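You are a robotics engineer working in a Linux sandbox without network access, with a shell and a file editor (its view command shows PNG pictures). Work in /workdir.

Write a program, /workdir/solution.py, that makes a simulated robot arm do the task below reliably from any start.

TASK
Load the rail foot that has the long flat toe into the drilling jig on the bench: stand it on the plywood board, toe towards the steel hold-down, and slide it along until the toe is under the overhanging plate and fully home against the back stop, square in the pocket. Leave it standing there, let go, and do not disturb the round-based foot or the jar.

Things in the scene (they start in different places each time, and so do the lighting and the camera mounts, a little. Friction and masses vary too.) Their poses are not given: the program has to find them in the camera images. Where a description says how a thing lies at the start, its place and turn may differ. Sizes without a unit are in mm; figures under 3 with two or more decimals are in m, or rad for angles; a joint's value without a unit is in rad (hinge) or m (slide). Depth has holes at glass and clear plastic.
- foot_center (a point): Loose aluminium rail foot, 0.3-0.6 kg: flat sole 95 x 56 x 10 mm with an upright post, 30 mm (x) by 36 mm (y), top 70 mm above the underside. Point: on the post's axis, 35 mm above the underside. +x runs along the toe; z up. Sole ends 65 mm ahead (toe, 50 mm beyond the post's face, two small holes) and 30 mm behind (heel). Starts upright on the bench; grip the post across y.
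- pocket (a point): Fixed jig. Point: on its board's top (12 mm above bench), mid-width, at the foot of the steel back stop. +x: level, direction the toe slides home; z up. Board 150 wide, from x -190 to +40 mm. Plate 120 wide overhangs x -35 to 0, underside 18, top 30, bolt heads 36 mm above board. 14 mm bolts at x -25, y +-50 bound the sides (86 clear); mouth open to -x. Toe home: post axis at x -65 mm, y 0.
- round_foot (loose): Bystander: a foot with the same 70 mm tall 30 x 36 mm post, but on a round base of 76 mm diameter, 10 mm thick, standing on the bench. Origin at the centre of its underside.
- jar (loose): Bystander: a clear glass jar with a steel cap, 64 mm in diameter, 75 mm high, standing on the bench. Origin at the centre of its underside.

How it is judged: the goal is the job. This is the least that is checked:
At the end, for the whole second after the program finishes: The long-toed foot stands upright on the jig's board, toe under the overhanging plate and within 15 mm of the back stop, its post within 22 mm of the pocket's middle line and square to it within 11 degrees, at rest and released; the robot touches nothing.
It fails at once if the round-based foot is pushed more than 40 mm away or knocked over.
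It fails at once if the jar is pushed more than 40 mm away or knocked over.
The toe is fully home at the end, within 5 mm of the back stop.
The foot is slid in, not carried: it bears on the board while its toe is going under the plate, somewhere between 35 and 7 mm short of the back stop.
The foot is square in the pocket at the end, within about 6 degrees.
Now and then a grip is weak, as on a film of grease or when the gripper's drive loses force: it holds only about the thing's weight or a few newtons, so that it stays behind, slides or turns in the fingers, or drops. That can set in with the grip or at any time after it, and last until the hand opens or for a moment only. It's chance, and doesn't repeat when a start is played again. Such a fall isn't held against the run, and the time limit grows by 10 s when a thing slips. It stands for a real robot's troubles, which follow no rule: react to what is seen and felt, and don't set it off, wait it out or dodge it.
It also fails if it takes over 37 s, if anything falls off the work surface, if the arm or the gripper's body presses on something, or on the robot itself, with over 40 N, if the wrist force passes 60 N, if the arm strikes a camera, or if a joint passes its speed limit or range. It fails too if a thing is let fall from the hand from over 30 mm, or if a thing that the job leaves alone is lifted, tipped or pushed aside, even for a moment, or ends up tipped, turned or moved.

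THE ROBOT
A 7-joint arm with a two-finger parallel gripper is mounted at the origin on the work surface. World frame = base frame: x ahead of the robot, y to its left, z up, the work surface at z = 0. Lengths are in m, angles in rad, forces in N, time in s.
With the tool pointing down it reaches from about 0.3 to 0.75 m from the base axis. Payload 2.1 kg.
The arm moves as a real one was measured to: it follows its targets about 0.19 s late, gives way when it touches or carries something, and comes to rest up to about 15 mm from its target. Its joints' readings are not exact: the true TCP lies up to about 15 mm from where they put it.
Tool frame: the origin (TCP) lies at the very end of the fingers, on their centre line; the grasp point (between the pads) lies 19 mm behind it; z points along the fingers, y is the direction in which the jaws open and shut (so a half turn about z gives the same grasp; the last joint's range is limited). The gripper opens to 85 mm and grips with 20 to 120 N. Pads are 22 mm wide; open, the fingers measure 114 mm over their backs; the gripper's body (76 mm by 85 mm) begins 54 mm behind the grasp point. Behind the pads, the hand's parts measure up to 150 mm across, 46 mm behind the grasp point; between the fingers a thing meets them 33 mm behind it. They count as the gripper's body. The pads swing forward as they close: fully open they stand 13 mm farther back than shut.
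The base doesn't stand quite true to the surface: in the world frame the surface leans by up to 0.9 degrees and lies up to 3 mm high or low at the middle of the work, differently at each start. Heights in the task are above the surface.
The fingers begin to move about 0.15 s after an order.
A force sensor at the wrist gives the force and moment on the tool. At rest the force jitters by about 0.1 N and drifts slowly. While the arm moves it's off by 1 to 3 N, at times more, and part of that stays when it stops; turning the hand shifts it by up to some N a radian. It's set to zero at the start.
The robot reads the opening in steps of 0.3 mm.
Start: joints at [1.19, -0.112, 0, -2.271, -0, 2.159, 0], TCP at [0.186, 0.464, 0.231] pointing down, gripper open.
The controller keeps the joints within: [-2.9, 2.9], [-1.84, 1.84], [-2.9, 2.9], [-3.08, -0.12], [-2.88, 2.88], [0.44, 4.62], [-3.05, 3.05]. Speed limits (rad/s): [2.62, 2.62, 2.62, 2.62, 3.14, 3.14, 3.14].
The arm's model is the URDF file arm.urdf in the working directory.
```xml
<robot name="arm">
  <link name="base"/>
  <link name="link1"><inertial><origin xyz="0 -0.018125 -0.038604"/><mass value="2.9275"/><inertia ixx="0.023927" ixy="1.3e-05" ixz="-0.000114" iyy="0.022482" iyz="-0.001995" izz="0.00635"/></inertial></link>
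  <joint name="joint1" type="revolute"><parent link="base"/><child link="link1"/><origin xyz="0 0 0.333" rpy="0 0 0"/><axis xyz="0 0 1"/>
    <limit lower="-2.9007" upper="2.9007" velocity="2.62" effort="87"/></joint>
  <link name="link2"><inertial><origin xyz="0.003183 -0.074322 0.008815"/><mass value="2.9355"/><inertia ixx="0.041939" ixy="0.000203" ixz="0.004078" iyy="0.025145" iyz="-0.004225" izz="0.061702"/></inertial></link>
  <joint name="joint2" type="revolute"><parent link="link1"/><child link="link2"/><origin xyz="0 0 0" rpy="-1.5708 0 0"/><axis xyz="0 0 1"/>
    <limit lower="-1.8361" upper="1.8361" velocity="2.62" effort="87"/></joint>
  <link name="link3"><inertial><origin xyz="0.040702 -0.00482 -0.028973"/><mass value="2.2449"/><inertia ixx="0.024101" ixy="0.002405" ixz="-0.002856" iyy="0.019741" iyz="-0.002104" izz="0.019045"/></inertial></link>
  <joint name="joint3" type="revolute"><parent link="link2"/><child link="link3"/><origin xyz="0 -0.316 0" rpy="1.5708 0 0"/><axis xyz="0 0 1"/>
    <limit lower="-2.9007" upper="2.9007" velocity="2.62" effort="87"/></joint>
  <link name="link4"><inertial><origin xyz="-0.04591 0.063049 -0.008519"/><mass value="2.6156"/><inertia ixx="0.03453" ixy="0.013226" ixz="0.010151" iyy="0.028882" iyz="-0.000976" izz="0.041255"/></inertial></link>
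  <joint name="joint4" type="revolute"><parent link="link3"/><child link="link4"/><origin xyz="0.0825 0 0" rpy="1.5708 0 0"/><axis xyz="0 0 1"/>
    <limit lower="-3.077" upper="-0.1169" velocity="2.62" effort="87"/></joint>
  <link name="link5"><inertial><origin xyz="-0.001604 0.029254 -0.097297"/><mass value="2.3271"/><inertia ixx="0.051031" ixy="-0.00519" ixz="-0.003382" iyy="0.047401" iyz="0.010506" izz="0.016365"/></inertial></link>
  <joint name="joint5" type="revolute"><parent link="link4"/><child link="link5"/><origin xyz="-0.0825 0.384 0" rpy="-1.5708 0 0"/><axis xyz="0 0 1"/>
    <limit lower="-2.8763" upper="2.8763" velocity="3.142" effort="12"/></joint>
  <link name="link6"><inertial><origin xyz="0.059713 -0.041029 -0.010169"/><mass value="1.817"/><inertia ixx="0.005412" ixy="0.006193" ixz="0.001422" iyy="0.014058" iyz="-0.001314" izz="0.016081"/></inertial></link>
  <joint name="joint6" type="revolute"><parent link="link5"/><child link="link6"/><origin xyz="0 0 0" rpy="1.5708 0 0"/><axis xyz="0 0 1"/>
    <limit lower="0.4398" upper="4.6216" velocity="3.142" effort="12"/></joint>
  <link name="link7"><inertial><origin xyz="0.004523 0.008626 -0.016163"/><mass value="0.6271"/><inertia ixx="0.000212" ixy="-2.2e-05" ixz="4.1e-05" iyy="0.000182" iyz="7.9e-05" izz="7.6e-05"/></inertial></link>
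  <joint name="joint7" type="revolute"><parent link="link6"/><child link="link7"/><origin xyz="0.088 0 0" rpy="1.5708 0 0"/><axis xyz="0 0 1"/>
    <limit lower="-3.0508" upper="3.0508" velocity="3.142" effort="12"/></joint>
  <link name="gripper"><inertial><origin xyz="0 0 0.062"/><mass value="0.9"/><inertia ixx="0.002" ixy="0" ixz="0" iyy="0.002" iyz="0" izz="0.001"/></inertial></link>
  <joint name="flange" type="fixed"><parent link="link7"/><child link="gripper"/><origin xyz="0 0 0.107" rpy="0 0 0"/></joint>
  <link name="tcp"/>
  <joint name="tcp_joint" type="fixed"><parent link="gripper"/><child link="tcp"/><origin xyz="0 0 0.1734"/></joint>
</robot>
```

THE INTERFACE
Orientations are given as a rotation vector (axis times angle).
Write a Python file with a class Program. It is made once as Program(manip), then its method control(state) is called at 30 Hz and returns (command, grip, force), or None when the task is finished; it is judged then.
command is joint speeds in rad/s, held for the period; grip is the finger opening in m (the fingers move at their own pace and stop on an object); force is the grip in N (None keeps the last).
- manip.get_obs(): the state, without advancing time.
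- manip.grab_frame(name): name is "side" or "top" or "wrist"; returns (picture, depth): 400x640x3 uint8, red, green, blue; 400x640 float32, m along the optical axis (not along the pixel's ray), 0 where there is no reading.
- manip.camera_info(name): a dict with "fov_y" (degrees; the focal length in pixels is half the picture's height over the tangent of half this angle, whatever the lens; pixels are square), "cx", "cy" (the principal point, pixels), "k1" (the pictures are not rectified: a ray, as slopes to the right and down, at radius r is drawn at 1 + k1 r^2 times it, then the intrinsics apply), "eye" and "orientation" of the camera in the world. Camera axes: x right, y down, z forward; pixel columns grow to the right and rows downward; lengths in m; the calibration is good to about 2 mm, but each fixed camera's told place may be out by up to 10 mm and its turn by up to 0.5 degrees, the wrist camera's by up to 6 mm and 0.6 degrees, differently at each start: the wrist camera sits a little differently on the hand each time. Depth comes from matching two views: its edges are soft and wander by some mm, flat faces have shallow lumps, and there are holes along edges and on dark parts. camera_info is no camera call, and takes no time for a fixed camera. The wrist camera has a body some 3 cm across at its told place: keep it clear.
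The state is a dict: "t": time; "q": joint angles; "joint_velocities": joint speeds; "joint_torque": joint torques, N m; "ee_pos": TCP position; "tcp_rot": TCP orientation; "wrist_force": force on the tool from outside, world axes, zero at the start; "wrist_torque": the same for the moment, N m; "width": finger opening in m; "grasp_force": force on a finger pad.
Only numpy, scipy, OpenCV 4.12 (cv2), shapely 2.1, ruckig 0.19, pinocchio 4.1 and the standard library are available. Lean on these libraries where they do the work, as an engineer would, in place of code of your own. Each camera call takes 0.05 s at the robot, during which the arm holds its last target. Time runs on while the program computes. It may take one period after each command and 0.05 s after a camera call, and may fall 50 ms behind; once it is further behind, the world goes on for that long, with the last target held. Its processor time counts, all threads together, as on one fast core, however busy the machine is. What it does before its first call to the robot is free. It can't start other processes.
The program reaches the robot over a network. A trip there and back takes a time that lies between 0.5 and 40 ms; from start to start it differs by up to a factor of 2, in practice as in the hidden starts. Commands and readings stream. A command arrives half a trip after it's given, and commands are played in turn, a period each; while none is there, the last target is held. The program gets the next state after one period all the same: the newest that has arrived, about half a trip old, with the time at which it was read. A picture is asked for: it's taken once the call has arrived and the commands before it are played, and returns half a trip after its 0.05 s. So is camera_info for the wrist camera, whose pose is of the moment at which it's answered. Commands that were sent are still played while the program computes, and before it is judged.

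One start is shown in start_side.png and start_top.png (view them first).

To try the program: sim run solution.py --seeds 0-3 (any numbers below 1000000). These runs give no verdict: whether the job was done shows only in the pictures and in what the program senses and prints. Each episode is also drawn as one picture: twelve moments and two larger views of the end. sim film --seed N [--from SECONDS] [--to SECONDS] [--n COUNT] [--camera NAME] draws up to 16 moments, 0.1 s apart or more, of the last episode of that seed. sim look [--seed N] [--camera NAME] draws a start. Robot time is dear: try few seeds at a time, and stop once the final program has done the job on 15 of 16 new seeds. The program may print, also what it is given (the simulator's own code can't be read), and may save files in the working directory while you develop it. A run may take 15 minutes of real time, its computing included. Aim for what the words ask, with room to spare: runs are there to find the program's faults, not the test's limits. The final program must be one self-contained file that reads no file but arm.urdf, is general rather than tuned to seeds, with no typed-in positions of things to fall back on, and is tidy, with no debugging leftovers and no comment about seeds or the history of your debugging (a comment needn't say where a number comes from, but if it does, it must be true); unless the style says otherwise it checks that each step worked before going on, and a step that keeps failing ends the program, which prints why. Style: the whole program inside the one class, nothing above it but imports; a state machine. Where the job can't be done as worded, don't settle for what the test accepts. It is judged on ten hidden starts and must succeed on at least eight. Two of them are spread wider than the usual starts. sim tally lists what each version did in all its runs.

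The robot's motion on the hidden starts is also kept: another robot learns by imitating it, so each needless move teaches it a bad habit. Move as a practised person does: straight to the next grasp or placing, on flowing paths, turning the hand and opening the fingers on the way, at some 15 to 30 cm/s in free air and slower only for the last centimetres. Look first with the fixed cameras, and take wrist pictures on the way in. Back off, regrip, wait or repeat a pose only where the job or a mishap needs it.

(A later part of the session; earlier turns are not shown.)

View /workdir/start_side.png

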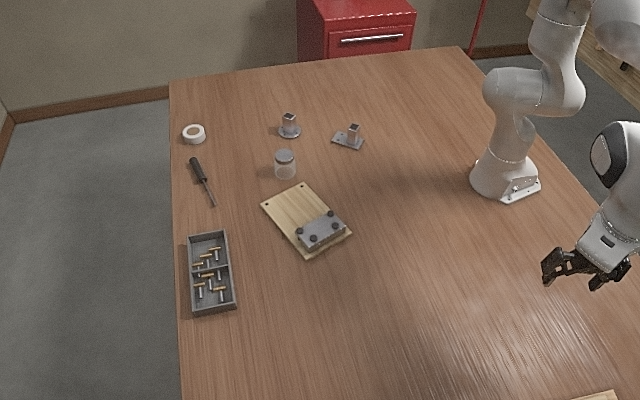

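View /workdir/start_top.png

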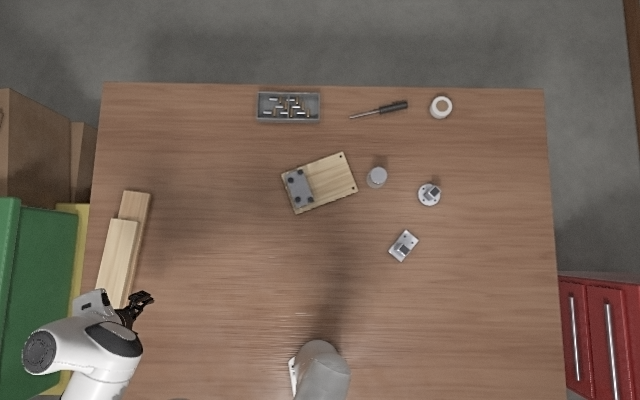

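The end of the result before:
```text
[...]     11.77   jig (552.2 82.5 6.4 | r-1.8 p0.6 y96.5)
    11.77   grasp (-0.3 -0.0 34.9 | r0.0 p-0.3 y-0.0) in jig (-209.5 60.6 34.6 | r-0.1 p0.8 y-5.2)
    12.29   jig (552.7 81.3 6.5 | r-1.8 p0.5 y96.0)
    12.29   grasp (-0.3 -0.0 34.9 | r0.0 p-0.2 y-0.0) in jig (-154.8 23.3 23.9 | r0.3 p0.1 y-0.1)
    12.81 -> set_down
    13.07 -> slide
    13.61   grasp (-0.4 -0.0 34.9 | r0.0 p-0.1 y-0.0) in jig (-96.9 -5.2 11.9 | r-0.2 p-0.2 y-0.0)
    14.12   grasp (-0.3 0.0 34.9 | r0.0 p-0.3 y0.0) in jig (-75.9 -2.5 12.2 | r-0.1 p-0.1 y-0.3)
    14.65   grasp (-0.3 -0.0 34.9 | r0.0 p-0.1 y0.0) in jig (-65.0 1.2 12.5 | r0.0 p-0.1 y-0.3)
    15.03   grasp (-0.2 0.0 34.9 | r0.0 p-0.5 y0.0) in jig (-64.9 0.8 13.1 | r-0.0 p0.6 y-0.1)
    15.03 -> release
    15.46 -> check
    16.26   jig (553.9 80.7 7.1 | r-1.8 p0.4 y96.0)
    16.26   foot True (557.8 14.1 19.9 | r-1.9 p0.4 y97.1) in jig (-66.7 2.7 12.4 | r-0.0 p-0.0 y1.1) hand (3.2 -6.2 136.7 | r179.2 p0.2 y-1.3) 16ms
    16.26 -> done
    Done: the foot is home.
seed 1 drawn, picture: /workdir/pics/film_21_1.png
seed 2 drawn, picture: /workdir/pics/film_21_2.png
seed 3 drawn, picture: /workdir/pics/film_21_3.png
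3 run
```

```bash
cd /workdir; cat > cl.py <<'E'
import pickle,sys,numpy as np,cv2,pinocchio as pin
from solution import Program as P
tiles=[]
for a in sys.argv[1:]:
    id,t=a.split('@'); log,pics=pickle.load(open('data/r%s.pkl'%id,'rb')); p=min(pics,key=lambda p:abs(p[0]-float(t)))
    pts=p[3].reshape(-1,3); jig=pin.SE3(p[5]); L=P.local(jig,pts); foot=jig.actInv(pin.SE3(p[4]))
    im=np.full((460,1900,3),255,'uint8'); S=4500
    for (x,y,z) in L[np.isfinite(L[:,2])]:
        if abs(y)<.012: cv2.circle(im,(int(900+x*S),int(430-z*S)),1,(255,0,0),-1)
        if abs(y)<.1 and -.2<x<.06: cv2.circle(im,(int(1650+x*2300),int(230-y*2300)),1,cv2.applyColorMap(np.uint8([[np.clip((z+.005)/.09*255,0,255)]]),cv2.COLORMAP_TURBO)[0,0].tolist(),-1)
    for b in P.JIG[1:]: cv2.rectangle(im,(int(900+b[0]*S),int(430-max(b[4],0)*S)),(int(900+b[1]*S),int(430-b[5]*S)),(0,0,255)); cv2.rectangle(im,(int(1650+b[0]*2300),int(230-b[2]*2300)),(int(1650+b[1]*2300),int(230-b[3]*2300)),(0,0,0))
    for b in P.FOOT: cv2.rectangle(im,(int(900+(b[0]+foot.translation[0])*S),int(430-(b[4]+foot.translation[2])*S)),(int(900+(b[1]+foot.translation[0])*S),int(430-(b[5]+foot.translation[2])*S)),(0,150,0))
    cv2.putText(im,a+' '+p[1],(10,20),0,.6,(0,0,0)); tiles.append(im)
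cv2.imwrite('m2.png',np.vstack(tiles))
E
python cl.py 547_282@11.18 547_282@9.96 515_295@11.17 515_295@9.94; python an.py 549_80
```

View /workdir/m2.png

View /workdir/m.png

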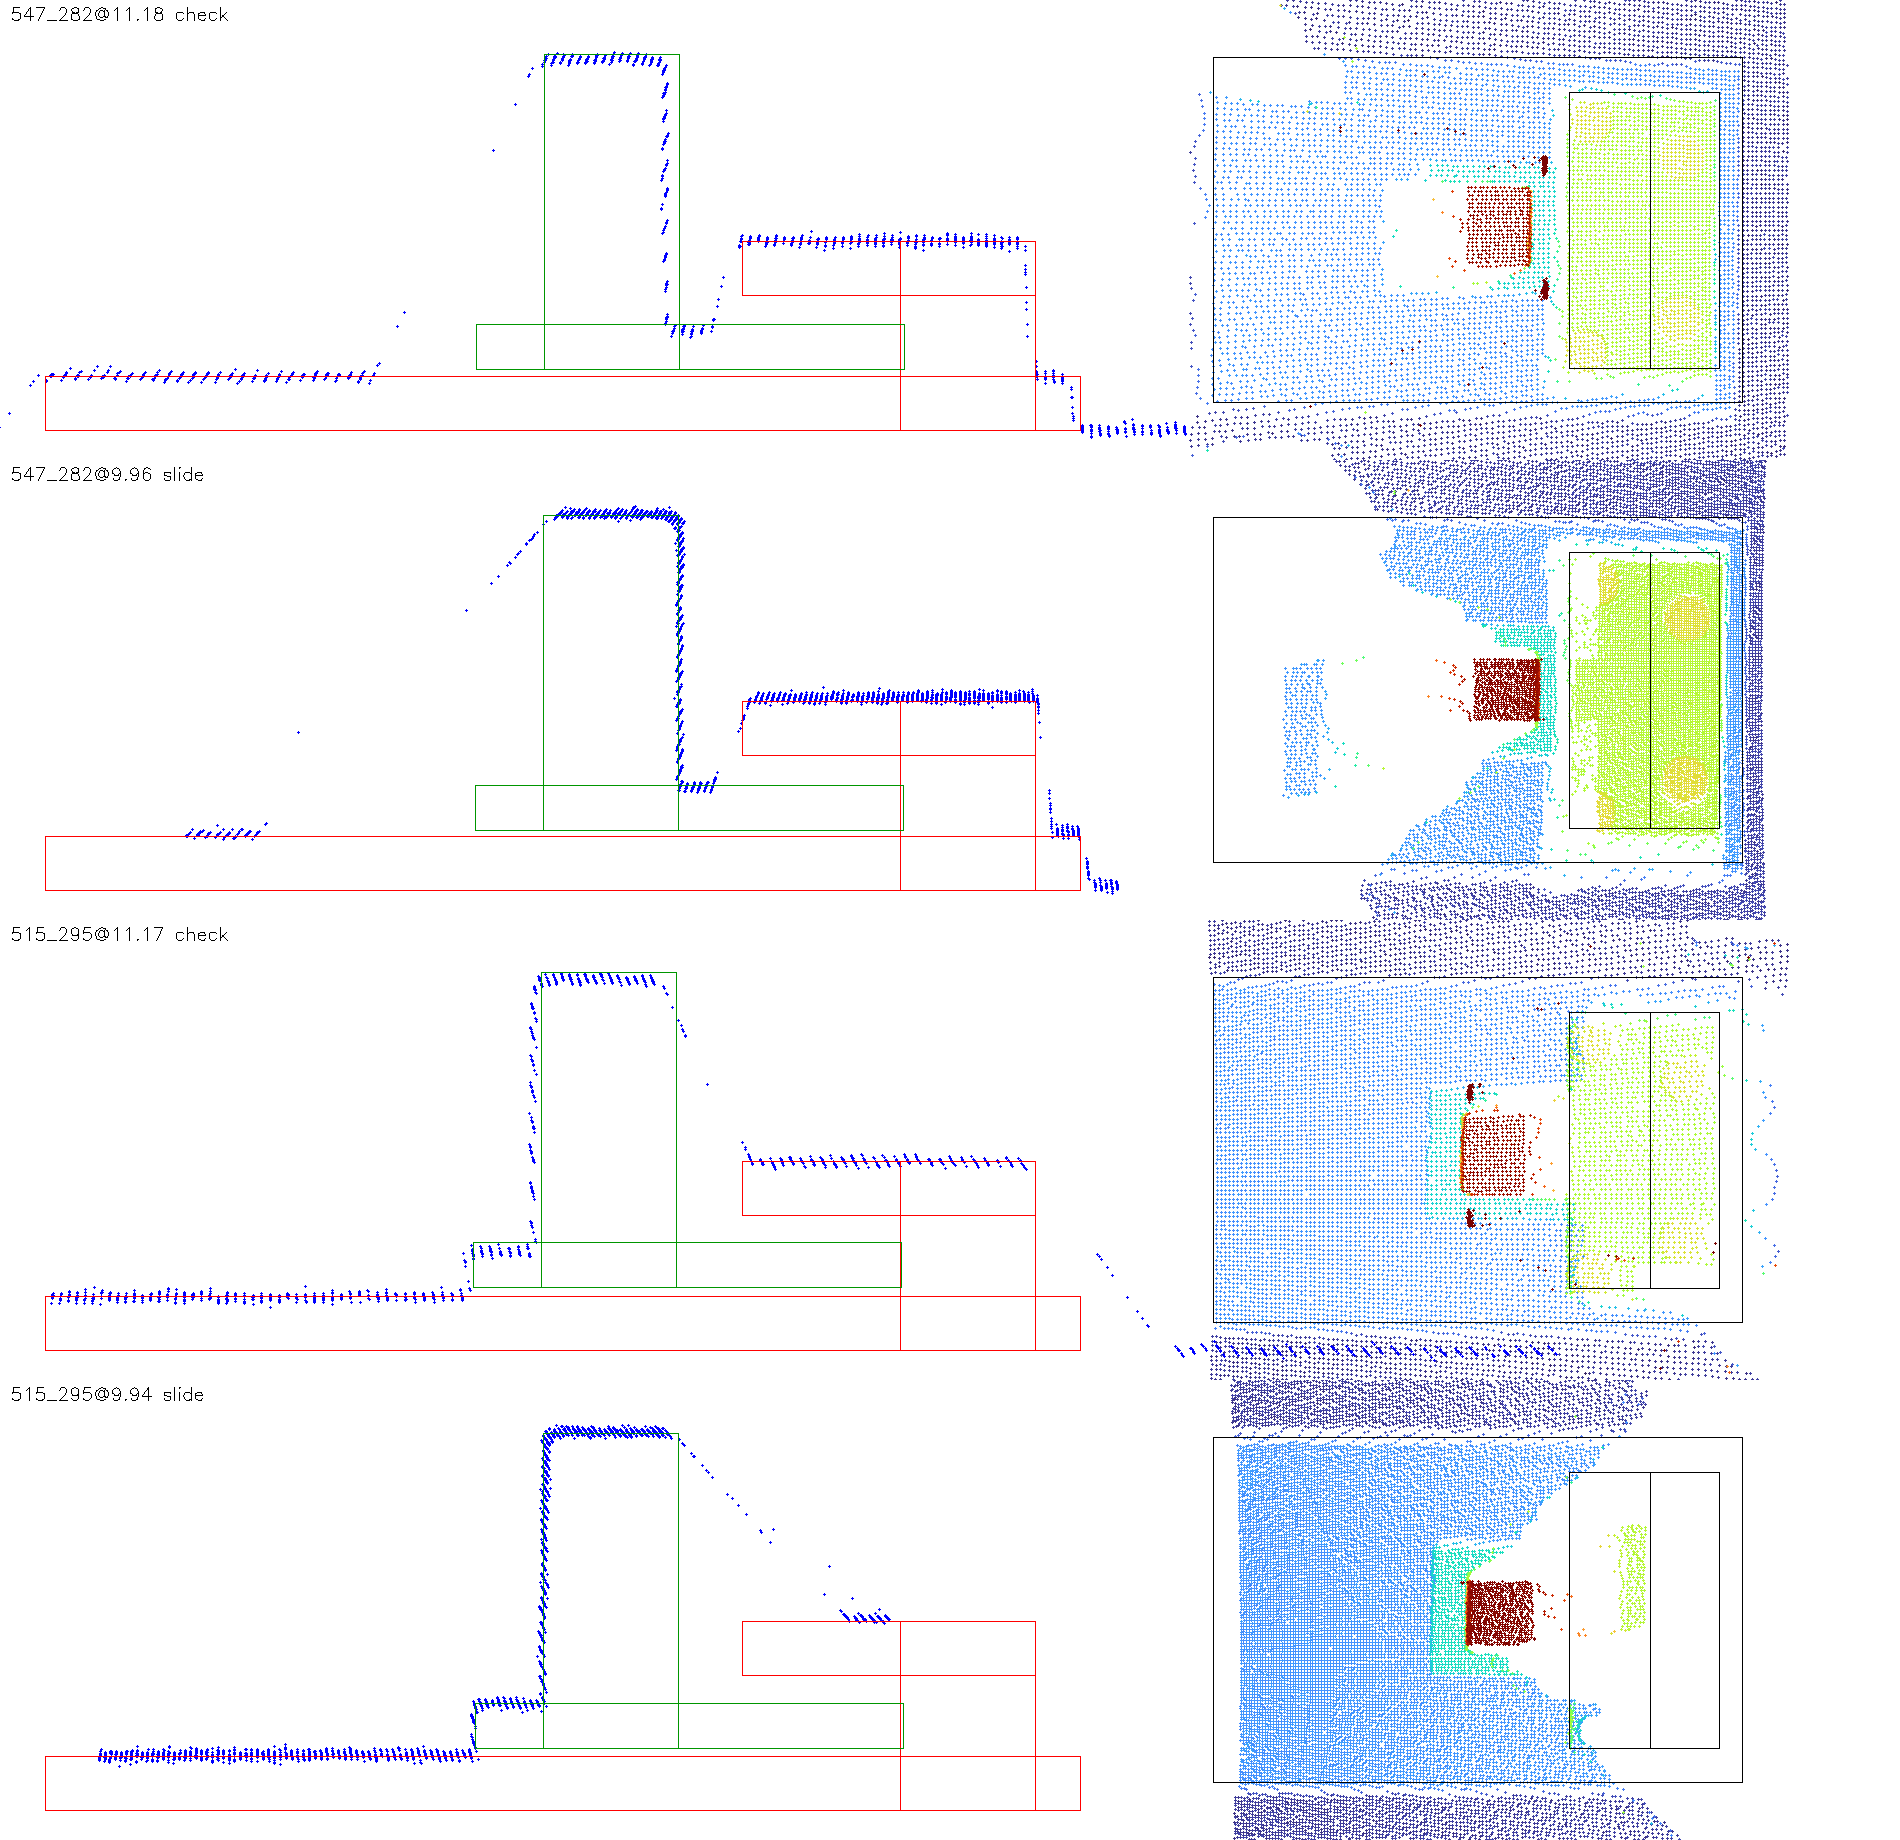

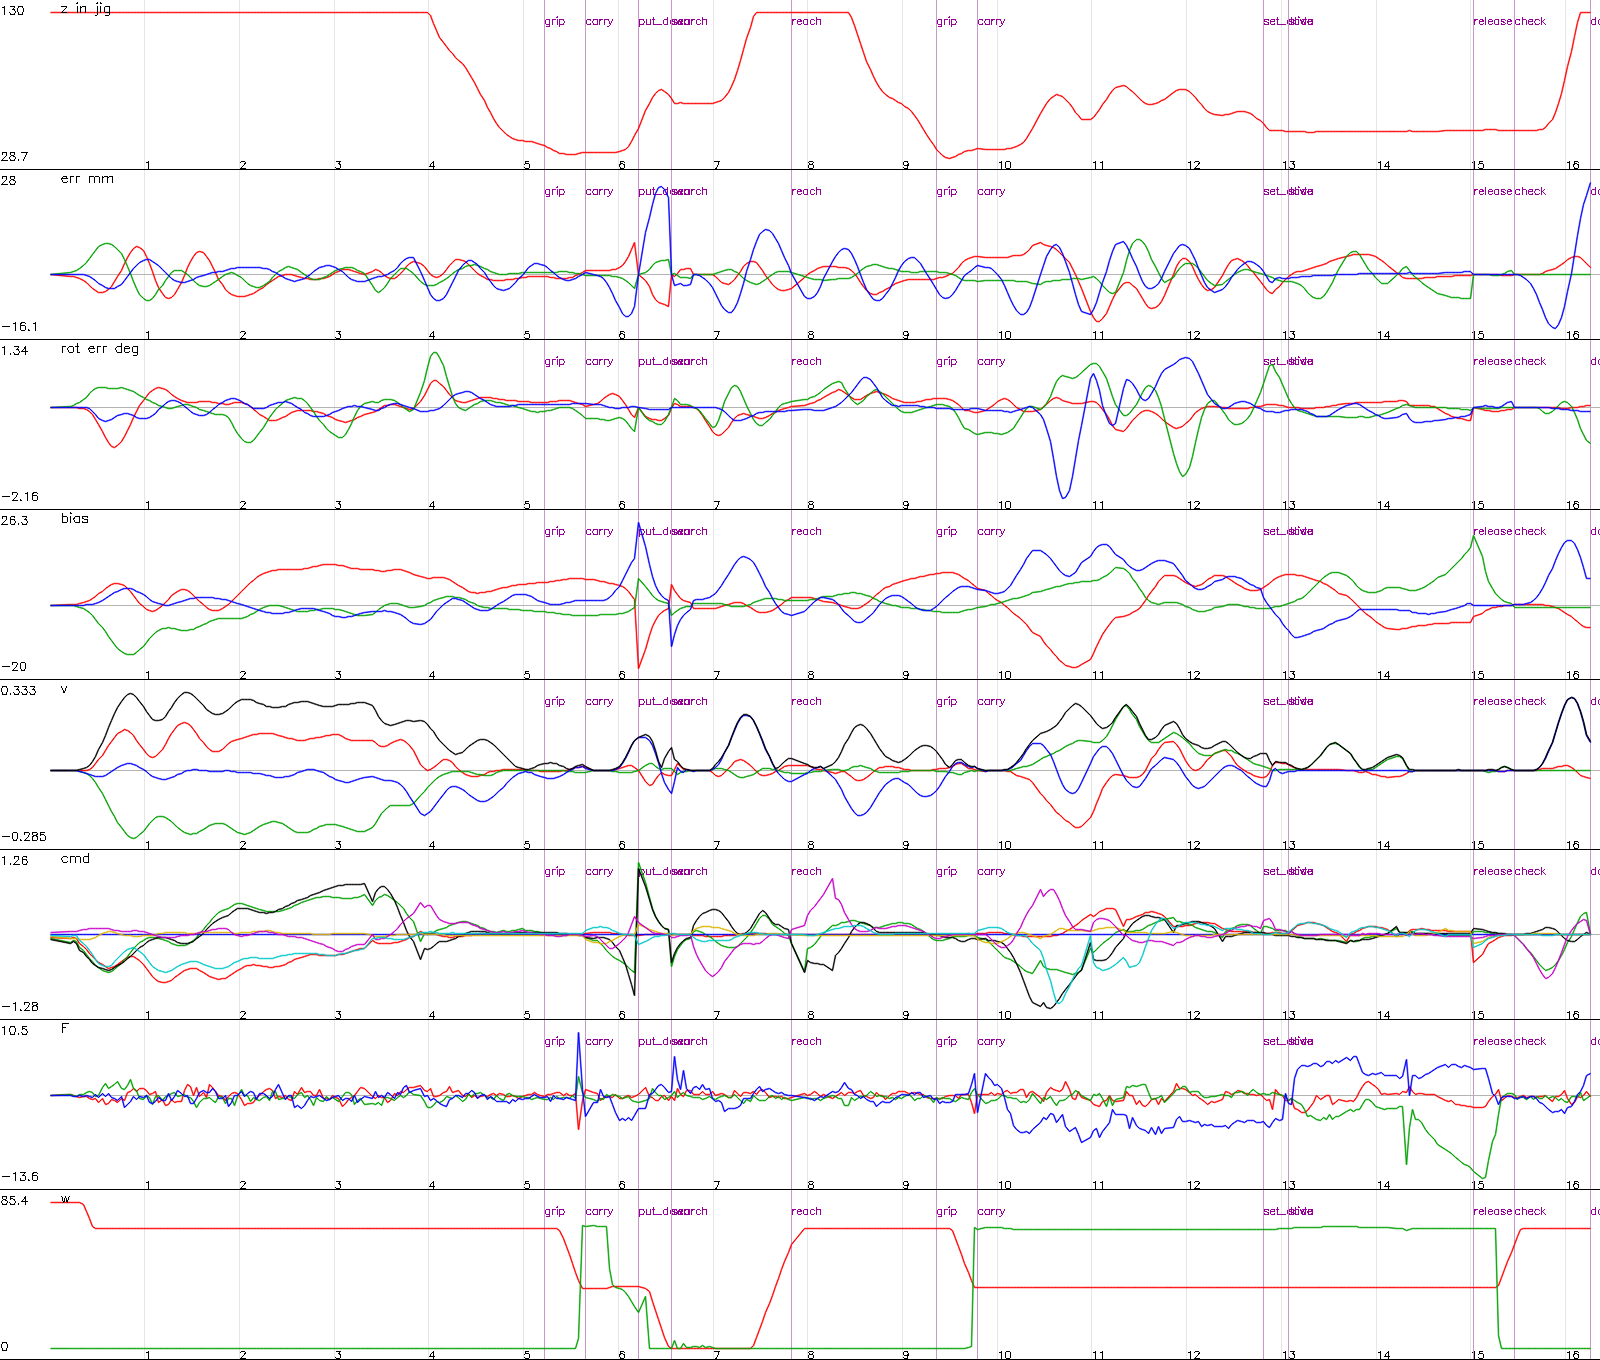

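```bash
cd /workdir; cat > idn2.py <<'E'
import pickle,sys,glob,numpy as np,pinocchio as pin
np.set_printoptions(linewidth=200,suppress=True,precision=2)
mdl=pin.buildModelFromUrdf('arm.urdf');dat=mdl.createData();fid=mdl.getFrameId('tcp')
for f in sorted(glob.glob('data/r*.pkl')):
  log,_=pickle.load(open(f,'rb')); G=lambda k:np.array([l[k] for l in log])
  t=G('t');q=G('q');v=G('joint_velocities');tau=G('joint_torque');cmd=G('cmd');st=G('state')
  qc=q[0]+np.cumsum(cmd,0)/30
  # target as function of time: command i is played from t[i+1]-dt to t[i+1]
  tt=np.c_[t[1:]-1/30,t[1:]].ravel(); qq=np.stack([np.vstack([q[:1],qc[:-2]]),qc[:-1]],1).reshape(-1,7)
  a=np.gradient(v,t,axis=0)
  dyn=np.array([pin.rnea(mdl,dat,*x)-pin.computeGeneralizedGravity(mdl,dat,x[0]) for x in zip(q,v,a)])
  g=np.array([pin.computeGeneralizedGravity(mdl,dat,x).copy() for x in q])
  dyn=np.array([pin.rnea(mdl,dat,*x).copy() for x in zip(q,v,a)])-g
  m0=np.isin(st,['reach','search','check'])&(t>.4)
  print(f)
  for j in (0,1,3,5,6):
    out=[]
    for d in np.arange(0,.12,.01):
      E=np.interp(t-d,tt,qq[:,j])-q[:,j]; m=m0&(abs(v[:,j])>.02)
      A=np.c_[v[:,j],np.sign(v[:,j]),dyn[:,j]][m]; c=np.linalg.lstsq(A,E[m],rcond=None)[0]; out.append(((E[m]-A@c).std(),d,c))
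    s,d,c=min(out,key=lambda o:o[0]); print(' j',j+1,'std %.4f d %.2f'%(s,d),'lag %.3f fric %.4f 1/K %.4f'%tuple(c),'| d=.02: %.4f'%out[2][0],(out[2][2]*[1,100,100]),' tau-g std',(tau-g)[m0,j].std().round(2))
print(np.diag(pin.crba(mdl,dat,q[100])))
E
python idn2.py
```

```text
data/r515_295.pkl
 j 1 std 0.0027 d 0.08 lag 0.103 fric 0.0134 1/K 0.0055 | d=.02: 0.0054 [0.15 1.73 1.08]  tau-g std 1.15
 j 2 std 0.0081 d 0.11 lag 0.139 fric 0.0054 1/K 0.0061 | d=.02: 0.0127 [0.18 1.66 1.45]  tau-g std 2.01
 j 4 std 0.0101 d 0.11 lag 0.168 fric 0.0030 1/K -0.0016 | d=.02: 0.0184 [0.26 0.14 0.24]  tau-g std 1.14
 j 6 std 0.0067 d 0.09 lag 0.096 fric 0.0250 1/K -0.0439 | d=.02: 0.0098 [  0.13   2.87 -12.23]  tau-g std 0.62
 j 7 std 0.0025 d 0.09 lag 0.107 fric 0.0120 1/K -2.0737 | d=.02: 0.0130 [   0.18    1.22 -366.9 ]  tau-g std 0.15
data/r547_282.pkl
 j 1 std 0.0040 d 0.09 lag 0.106 fric 0.0074 1/K 0.0044 | d=.02: 0.0074 [0.18 0.53 1.01]  tau-g std 1.26
 j 2 std 0.0084 d 0.11 lag 0.138 fric 0.0052 1/K 0.0034 | d=.02: 0.0148 [0.19 0.86 0.9 ]  tau-g std 3.19
 j 4 std 0.0132 d 0.11 lag 0.179 fric -0.0008 1/K -0.0003 | d=.02: 0.0215 [ 0.25 -0.49  0.21]  tau-g std 1.94
 j 6 std 0.0071 d 0.11 lag 0.083 fric 0.0189 1/K -0.0326 | d=.02: 0.0115 [ 0.12  2.93 -9.61]  tau-g std 0.67
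 j 7 std 0.0063 d 0.11 lag 0.076 fric 0.0189 1/K -1.0005 | d=.02: 0.0173 [  0.16   1.95 -33.27]  tau-g std 0.25
data/r549_80.pkl
 j 1 std 0.0031 d 0.09 lag 0.098 fric 0.0127 1/K 0.0046 | d=.02: 0.0062 [0.16 1.56 1.1 ]  tau-g std 0.84
 j 2 std 0.0112 d 0.11 lag 0.135 fric 0.0103 1/K 0.0040 | d=.02: 0.0173 [0.2  1.55 1.03]  tau-g std 2.39
 j 4 std 0.0148 d 0.11 lag 0.147 fric 0.0102 1/K 0.0000 | d=.02: 0.0257 [0.23 0.9  0.14]  tau-g std 1.33
 j 6 std 0.0107 d 0.10 lag 0.104 fric 0.0193 1/K -0.0279 | d=.02: 0.0149 [ 0.15  2.43 -8.64]  tau-g std 0.65
 j 7 std 0.0046 d 0.09 lag 0.091 fric 0.0184 1/K -1.2883 | d=.02: 0.0075 [   0.15    2.14 -312.25]  tau-g std 0.22
[2.2  2.71 1.61 1.14 0.03 0.07 0.  ]
```

```bash
cd /workdir; cat > idn3.py <<'E'
import pickle,sys,glob,numpy as np,pinocchio as pin
np.set_printoptions(linewidth=200,suppress=True,precision=2)
mdl=pin.buildModelFromUrdf('arm.urdf');dat=mdl.createData();fid=mdl.getFrameId('tcp')
for f in sorted(glob.glob('data/r*.pkl')):
  log,_=pickle.load(open(f,'rb')); G=lambda k:np.array([l[k] for l in log])
  t=G('t');q=G('q');v=G('joint_velocities');tau=G('joint_torque');cmd=G('cmd');st=G('state')
  qc=q[0]+np.cumsum(cmd,0)/30
  tt=np.c_[t[1:]-1/30,t[1:]].ravel(); qq=np.stack([np.vstack([q[:1],qc[:-2]]),qc[:-1]],1).reshape(-1,7)
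  g=np.array([pin.computeGeneralizedGravity(mdl,dat,x).copy() for x in q])
  J=np.array([pin.computeFrameJacobian(mdl,dat,x,mdl.getFrameId('gripper'),pin.LOCAL_WORLD_ALIGNED).copy() for x in q])
  a=np.gradient(v,t,axis=0); dyn=np.array([pin.rnea(mdl,dat,*x).copy() for x in zip(q,v,a)])-g
  m=(t>.4); out=[]
  for d in np.arange(0.04,.14,.01):
    E=np.array([np.interp(t-d,tt,x) for x in qq.T]).T-q
    cols=[]
    for X in (E,-v):
      for j in range(7): c=np.zeros_like(q); c[:,j]=X[:,j]; cols.append(c)
      for sl in (slice(0,3),slice(3,6)): cols.append(np.einsum('nij,ni->nj',J[:,sl],np.einsum('nij,nj->ni',J[:,sl],X)))
    A=np.array([c[m].ravel() for c in cols]).T; y=(tau-g)[m].ravel(); c=np.linalg.lstsq(A,y,rcond=None)[0]; out.append(((y-A@c).std(),d,c))
  s,d,c=min(out,key=lambda o:o[0]); print(f,s,y.std(),d,'\n K',c[:9],'\n D',c[9:])
  m=np.isin(st,['reach','search','check'])&(t>.4)
  for j in range(7):
    mm=m&(abs(v[:,j])>.02)
    if mm.sum()>10: A=np.c_[np.sign(v[:,j]),v[:,j],a[:,j]][mm]; print('  ',j,np.linalg.lstsq(A,(tau-g-dyn)[mm,j],rcond=None)[0],end='')
  print()
E
python idn3.py
```

```text
data/r515_295.pkl 0.1571526539896557 1.6749992390531876 0.07 
 K [ 48.09  31.12  25.04  24.42  32.64  21.02   8.75 398.81  20.  ] 
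 D [ 6.1   6.83  4.29  5.17  1.84  1.88  1.17 33.93  2.34]
   0 [ 1.43 -0.44  0.2 ]   1 [0.48 0.21 0.41]   2 [0.53 3.37 0.34]   3 [0.38 2.29 0.14]   4 [0.63 3.72 0.04]   5 [ 0.87 -0.05  0.03]   6 [0.31 0.04 0.04]
data/r547_282.pkl 0.12840272771442002 1.8310175282202577 0.060000000000000005 
 K [ 40.69  28.23  47.3   21.82  32.91  23.62   7.77 388.86  18.96] 
 D [ 6.04  6.29  3.78  4.64  3.6   2.38  1.01 33.78  2.53]
   0 [0.93 0.4  0.33]   1 [0.86 1.15 0.39]   2 [ 1.02 -1.76  0.15]   3 [ 0.92 -0.96  0.28]   4 [0.84 0.   0.04]   5 [ 0.93 -0.63  0.04]   6 [0.31 0.02 0.04]
data/r549_80.pkl 0.1821972550923284 1.6591131376421684 0.07 
 K [ 50.15  38.19  38.47  25.67  32.36  22.49  10.26 397.71  19.17] 
 D [ 6.87  8.41  8.51  5.6   2.97  2.05  1.34 33.47  2.58]
   0 [ 1.55 -0.82  0.1 ]   1 [ 1.35 -1.61  0.05]   2 [ 0.49 -4.26  0.24]   3 [0.57 1.01 0.1 ]   4 [0.7  0.3  0.09]   5 [ 0.81 -0.28  0.04]   6 [0.32 0.   0.04]
```

```bash
cd /workdir; python - <<'E'
s=open('solution.py').read()
a=s.index("    def servo(self"); b=s.index("    def tool_pose")
s=s[:a]+'''    def servo(self, elapsed):
        """Joint speeds that take the hand to self.ref, in spite of the soft arm's friction and load."""
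        now = self.obs["t"]
        self.sent = self.sent[-9:] + [(now, self.ref)]
        arrived = next((pose for time, pose in reversed(self.sent) if time < now - self.DELAY), self.sent[0][1])
        catch_up = 1 - np.exp(-elapsed / self.LAG)
        self.expected = self.shifted(self.expected, catch_up * self.between(self.expected, arrived))
        if self.mode == "slack":
            self.bias *= 0.7
        else:
            drift = self.INTEGRAL_GAIN * self.between(self.hand, self.expected)
            if self.mode == "bearing":
                drift[2] = np.clip(self.FORCE_GAIN * (self.force(2)[2] - self.bearing_force), -0.04, 0.04)
            self.bias = np.clip(self.bias + drift * self.DT, -self.BIAS_LIMIT, self.BIAS_LIMIT)
        q = self.joints_for(self.shifted(self.ref, self.bias)) + self.spring_lead()
        speeds = (q - self.q_target) / self.DT
        speeds /= max(1.0, np.abs(speeds).max() / self.JOINT_SPEED)
        self.q_target = self.q_target + speeds * self.DT
        return speeds

    def spring_lead(self):
        """How far the target must lead for the arm's springs to overcome friction, inertia and the load."""
        q = self.joints_for(self.ref)
        change = 0.4 * ((q - self.q_ref) / self.DT - self.q_speed)
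        self.q_ref, self.q_speed = q, self.q_speed + change
        torque = pin.crba(self.arm, self.arm_data, q) @ change / self.DT * self.INERTIA_SHARE
        torque += self.FRICTION * np.tanh(self.q_speed / 0.02)
        jacobian = pin.computeFrameJacobian(self.arm, self.arm_data, q, self.flange, pin.LOCAL_WORLD_ALIGNED)
        torque += self.load * jacobian[2]
        stiffness = np.diag(self.JOINT_STIFFNESS) + jacobian.T @ (self.HAND_STIFFNESS[:, None] * jacobian)
        self.lead += 0.35 * (np.linalg.solve(stiffness, torque) - self.lead)
        return self.lead

'''+s[b:]
s=s.replace('''    LAG = 0.19
    KP, KI = 0.8, 4.5
''','''    DELAY, LAG = 0.08, 0.11
    INTEGRAL_GAIN = 1.5
    FORCE_GAIN = 0.006
    INERTIA_SHARE = 1.0
    JOINT_STIFFNESS = np.array([42.0, 31.0, 45.0, 24.0, 33.0, 23.0, 9.0])
    HAND_STIFFNESS = np.array([395.0, 395.0, 395.0, 19.0, 19.0, 19.0])
    FRICTION = np.array([1.1, 0.9, 0.0, 0.8, 0.6, 0.8, 0.3])
''')
s=s.replace('''        self.tcp = self.arm.getFrameId("tcp")
''','''        self.tcp, self.flange = self.arm.getFrameId("tcp"), self.arm.getFrameId("gripper")
''')
s=s.replace('''        self.ref = self.sent = self.expected = self.q_target = None
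        self.bias = np.zeros(6)
        self.feedback = np.zeros(6)
''','''        self.ref = self.expected = self.q_ref = self.q_target = None
        self.sent = []               # recent (time, ref)
        self.bias, self.lead, self.q_speed = np.zeros(6), np.zeros(7), np.zeros(7)
        self.load = 0.0              # weight that the arm is expected to carry
''')
s=s.replace('''            self.ref = self.sent = self.expected = self.hand
            self.q_target = np.array(state["q"])
''','''            self.ref = self.expected = self.hand
            self.q_ref = self.q_target = np.array(state["q"])
''')
s=s.replace('''        self.feedback = np.zeros(6)
        self.ref = self.sent = self.expected = self.hand
''','''        self.ref = self.expected = self.hand
        self.sent, self.q_ref = [], self.joints_for(self.hand)
        self.lead, self.q_speed = np.zeros(7), np.zeros(7)
''')
open('solution.py','w').write(s)
E
cat > tune.py <<'E'
import os; os.environ['OPENBLAS_NUM_THREADS']='1'
import numpy as np,pinocchio as pin,pickle,glob,sys
from solution import Program
from off import M
from plot import plot
from multiprocessing import Pool
mdl=pin.buildModelFromUrdf('arm.urdf');dat=mdl.createData();fid=mdl.getFrameId('gripper')
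Kq=np.array([42,31,45,24,33,23,9.]);Kx=np.array([395]*3+[19]*3);Dq=np.array([5,6.5,5,5,3,2,1.1]);Dx=np.array([34]*3+[2.4]*3)
FR=np.array([1.3,1.0,.8,.8,.75,.87,.31]);ARM=np.array([.2,.3,.2,.2,.05,.04,.04])
def run(a):
    par,k,delay,fs,W,draw=a
    d=pickle.load(open(sorted(glob.glob('data/s*.pkl'))[k],'rb'))
    class P(Program):
        def reach(s):
            turn=s.choose_grasp(); start,end=s.ref.translation,(s.foot*s.grasp).translation
            pts=[start,end+.17*s.UP,end+.11*s.UP,end]
            yield from s.follow(s.timed(*s.curve(pts,turn,0,.7),arrival=.045),lambda:s.foot*s.grasp)
            for _ in range(10): yield
            s.e1=s.between(s.ref,s.hand); s.held=True; s.z0=s.hand.translation[2]; s.load=par.get('LOAD',4.4)
            path,_=s.plan_carry(); yield from s.follow(path,lambda:s.in_jig(s.SET_DOWN_X)*s.grasp)
            for _ in range(7): yield
            s.e2=s.between(s.ref,s.hand); return 'x'
    for n,v in par.items(): setattr(P,n,v)
    p=P(M(d)); p.held=False; q=d['st']['q'].copy(); v=np.zeros(7); t=0; T=[0];Q=[q.copy()]; log=[]; h=1/240
    import io,contextlib
    while True:
        with contextlib.redirect_stdout(io.StringIO()): r=p.control(dict(d['st'],t=t,q=q.copy(),joint_velocities=v.copy()))
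        if r is None: break
        log.append((t,p.between(p.expected,p.hand),p.hand.translation.copy(),r[0]))
        T.append(t+1/30);Q.append(Q[-1]+r[0]/30); Ta=np.array(T[-12:]);Qa=np.array(Q[-12:])
        J=pin.computeFrameJacobian(mdl,dat,q,fid,pin.LOCAL_WORLD_ALIGNED); Mm=pin.crba(mdl,dat,q)+np.diag(ARM)
        K=np.diag(Kq)+J.T@(Kx[:,None]*J);D=np.diag(Dq)+J.T@(Dx[:,None]*J)
        for i in range(8):
            qc=np.array([np.interp(t-delay,Ta,x) for x in Qa.T]); f=np.zeros(6)
            if p.held: f[2]=-np.clip((p.tool_pose(q).translation[2]-p.z0)*5000,0,W)
            vv=v
            for _ in range(3): vv=np.linalg.solve(Mm/h+D+np.diag(fs*FR/np.maximum(abs(vv),.002)),Mm@v/h+K@(qc-q)+J.T@f-(pin.nonLinearEffects(mdl,dat,q,v)-pin.computeGeneralizedGravity(mdl,dat,q))*0)
            v=vv;q=q+v*h;t+=h
    t=np.array([l[0] for l in log]);E=np.array([l[1] for l in log]);X=np.array([l[2] for l in log]);V=np.gradient(X,t,axis=0);C=np.array([l[3] for l in log])
    u=V/(np.linalg.norm(V,axis=1)[:,None]+.01); cr=np.linalg.norm(E[:,:3]-u*(E[:,:3]*u).sum(1)[:,None],axis=1)*1000
    if draw: plot(t,[('err',E[:,:3]*1000),('rot',E[:,3:]*57),('v',np.c_[V,np.linalg.norm(V,axis=1)]),('z',X[:,2].clip(0,.1)),('cmd',C)],'m.png')
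    return [cr.max(),np.sqrt((cr**2).mean()),np.linalg.norm(p.e1[:3])*1000,np.linalg.norm(p.e2[:3])*1000,abs(E[:,3:5]).max()*57,np.linalg.norm(np.diff(V,2,axis=0),axis=1).mean()*900,abs(np.diff(C,axis=0)).mean()*100]
if __name__=='__main__':
  F=Program.FRICTION
  cases=[(4,.07,1,4.5),(0,.1,1.3,6),(6,.06,.7,3),(10,.08,1,5)]
  with Pool(4) as pool:
    for par in [dict(INTEGRAL_GAIN=g,INERTIA_SHARE=i,FRICTION=F*f,LOAD=l) for g,i,f,l in [(0,0,0,0),(1.5,0,0,0),(1.5,0,0,4.4),(1.5,0,1,4.4),(1.5,1,1,4.4),(1.5,.5,1,4.4),(.8,.5,1,4.4),(2.5,.5,1,4.4),(1.5,.5,.7,4.4)]]:
        R=np.array(pool.map(run,[(par,*c,False) for c in cases])); print(par['INTEGRAL_GAIN'],par['INERTIA_SHARE'],par['FRICTION'][0],par['LOAD'],R.mean(0).round(2),R.max(0)[:4].round(1))
  run((dict(INERTIA_SHARE=.5),4,.07,1,4.5,True))
E
time python tune.py
```

View /workdir/m.png

```text
0 0 0.0 0 [18.37  9.    8.2   8.3   1.9   1.51  1.06] [30.3  9.5 10.6 12.5]
1.5 0 0.0 0 [28.85  9.13  5.68  6.37  2.9   1.77  1.17] [63.7 15.6  7.7  9.3]
1.5 0 0.0 4.4 [29.41  9.41  5.68  6.28  2.97  1.84  1.18] [66.3 16.3  7.7  9.2]
1.5 0 1.1 4.4 [22.05  7.25  4.82  5.07  1.82  1.83  1.55] [49.7 12.   6.7  6.8]
1.5 1 1.1 4.4 [20.    6.31  4.25  3.86  1.64  1.76  1.71] [50.  11.8  5.3  5.2]
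1.5 0.5 1.1 4.4 [20.73  6.69  4.48  4.38  1.73  1.77  1.61] [49.8 11.9  5.9  5.9]
0.8 0.5 1.1 4.4 [18.69  6.41  5.35  5.39  1.59  1.69  1.58] [44.2 10.1  6.5  6.2]
2.5 0.5 1.1 4.4 [22.64  6.86  2.09  3.97  1.78  1.94  1.66] [51.1 12.7  2.9  6.7]
1.5 0.5 0.77 4.4 [22.74  7.23  4.61  4.68  2.1   1.73  1.46] [54.8 13.1  6.1  6.8]

real	0m3.789s
user	0m10.636s
sys	0m0.316s
```

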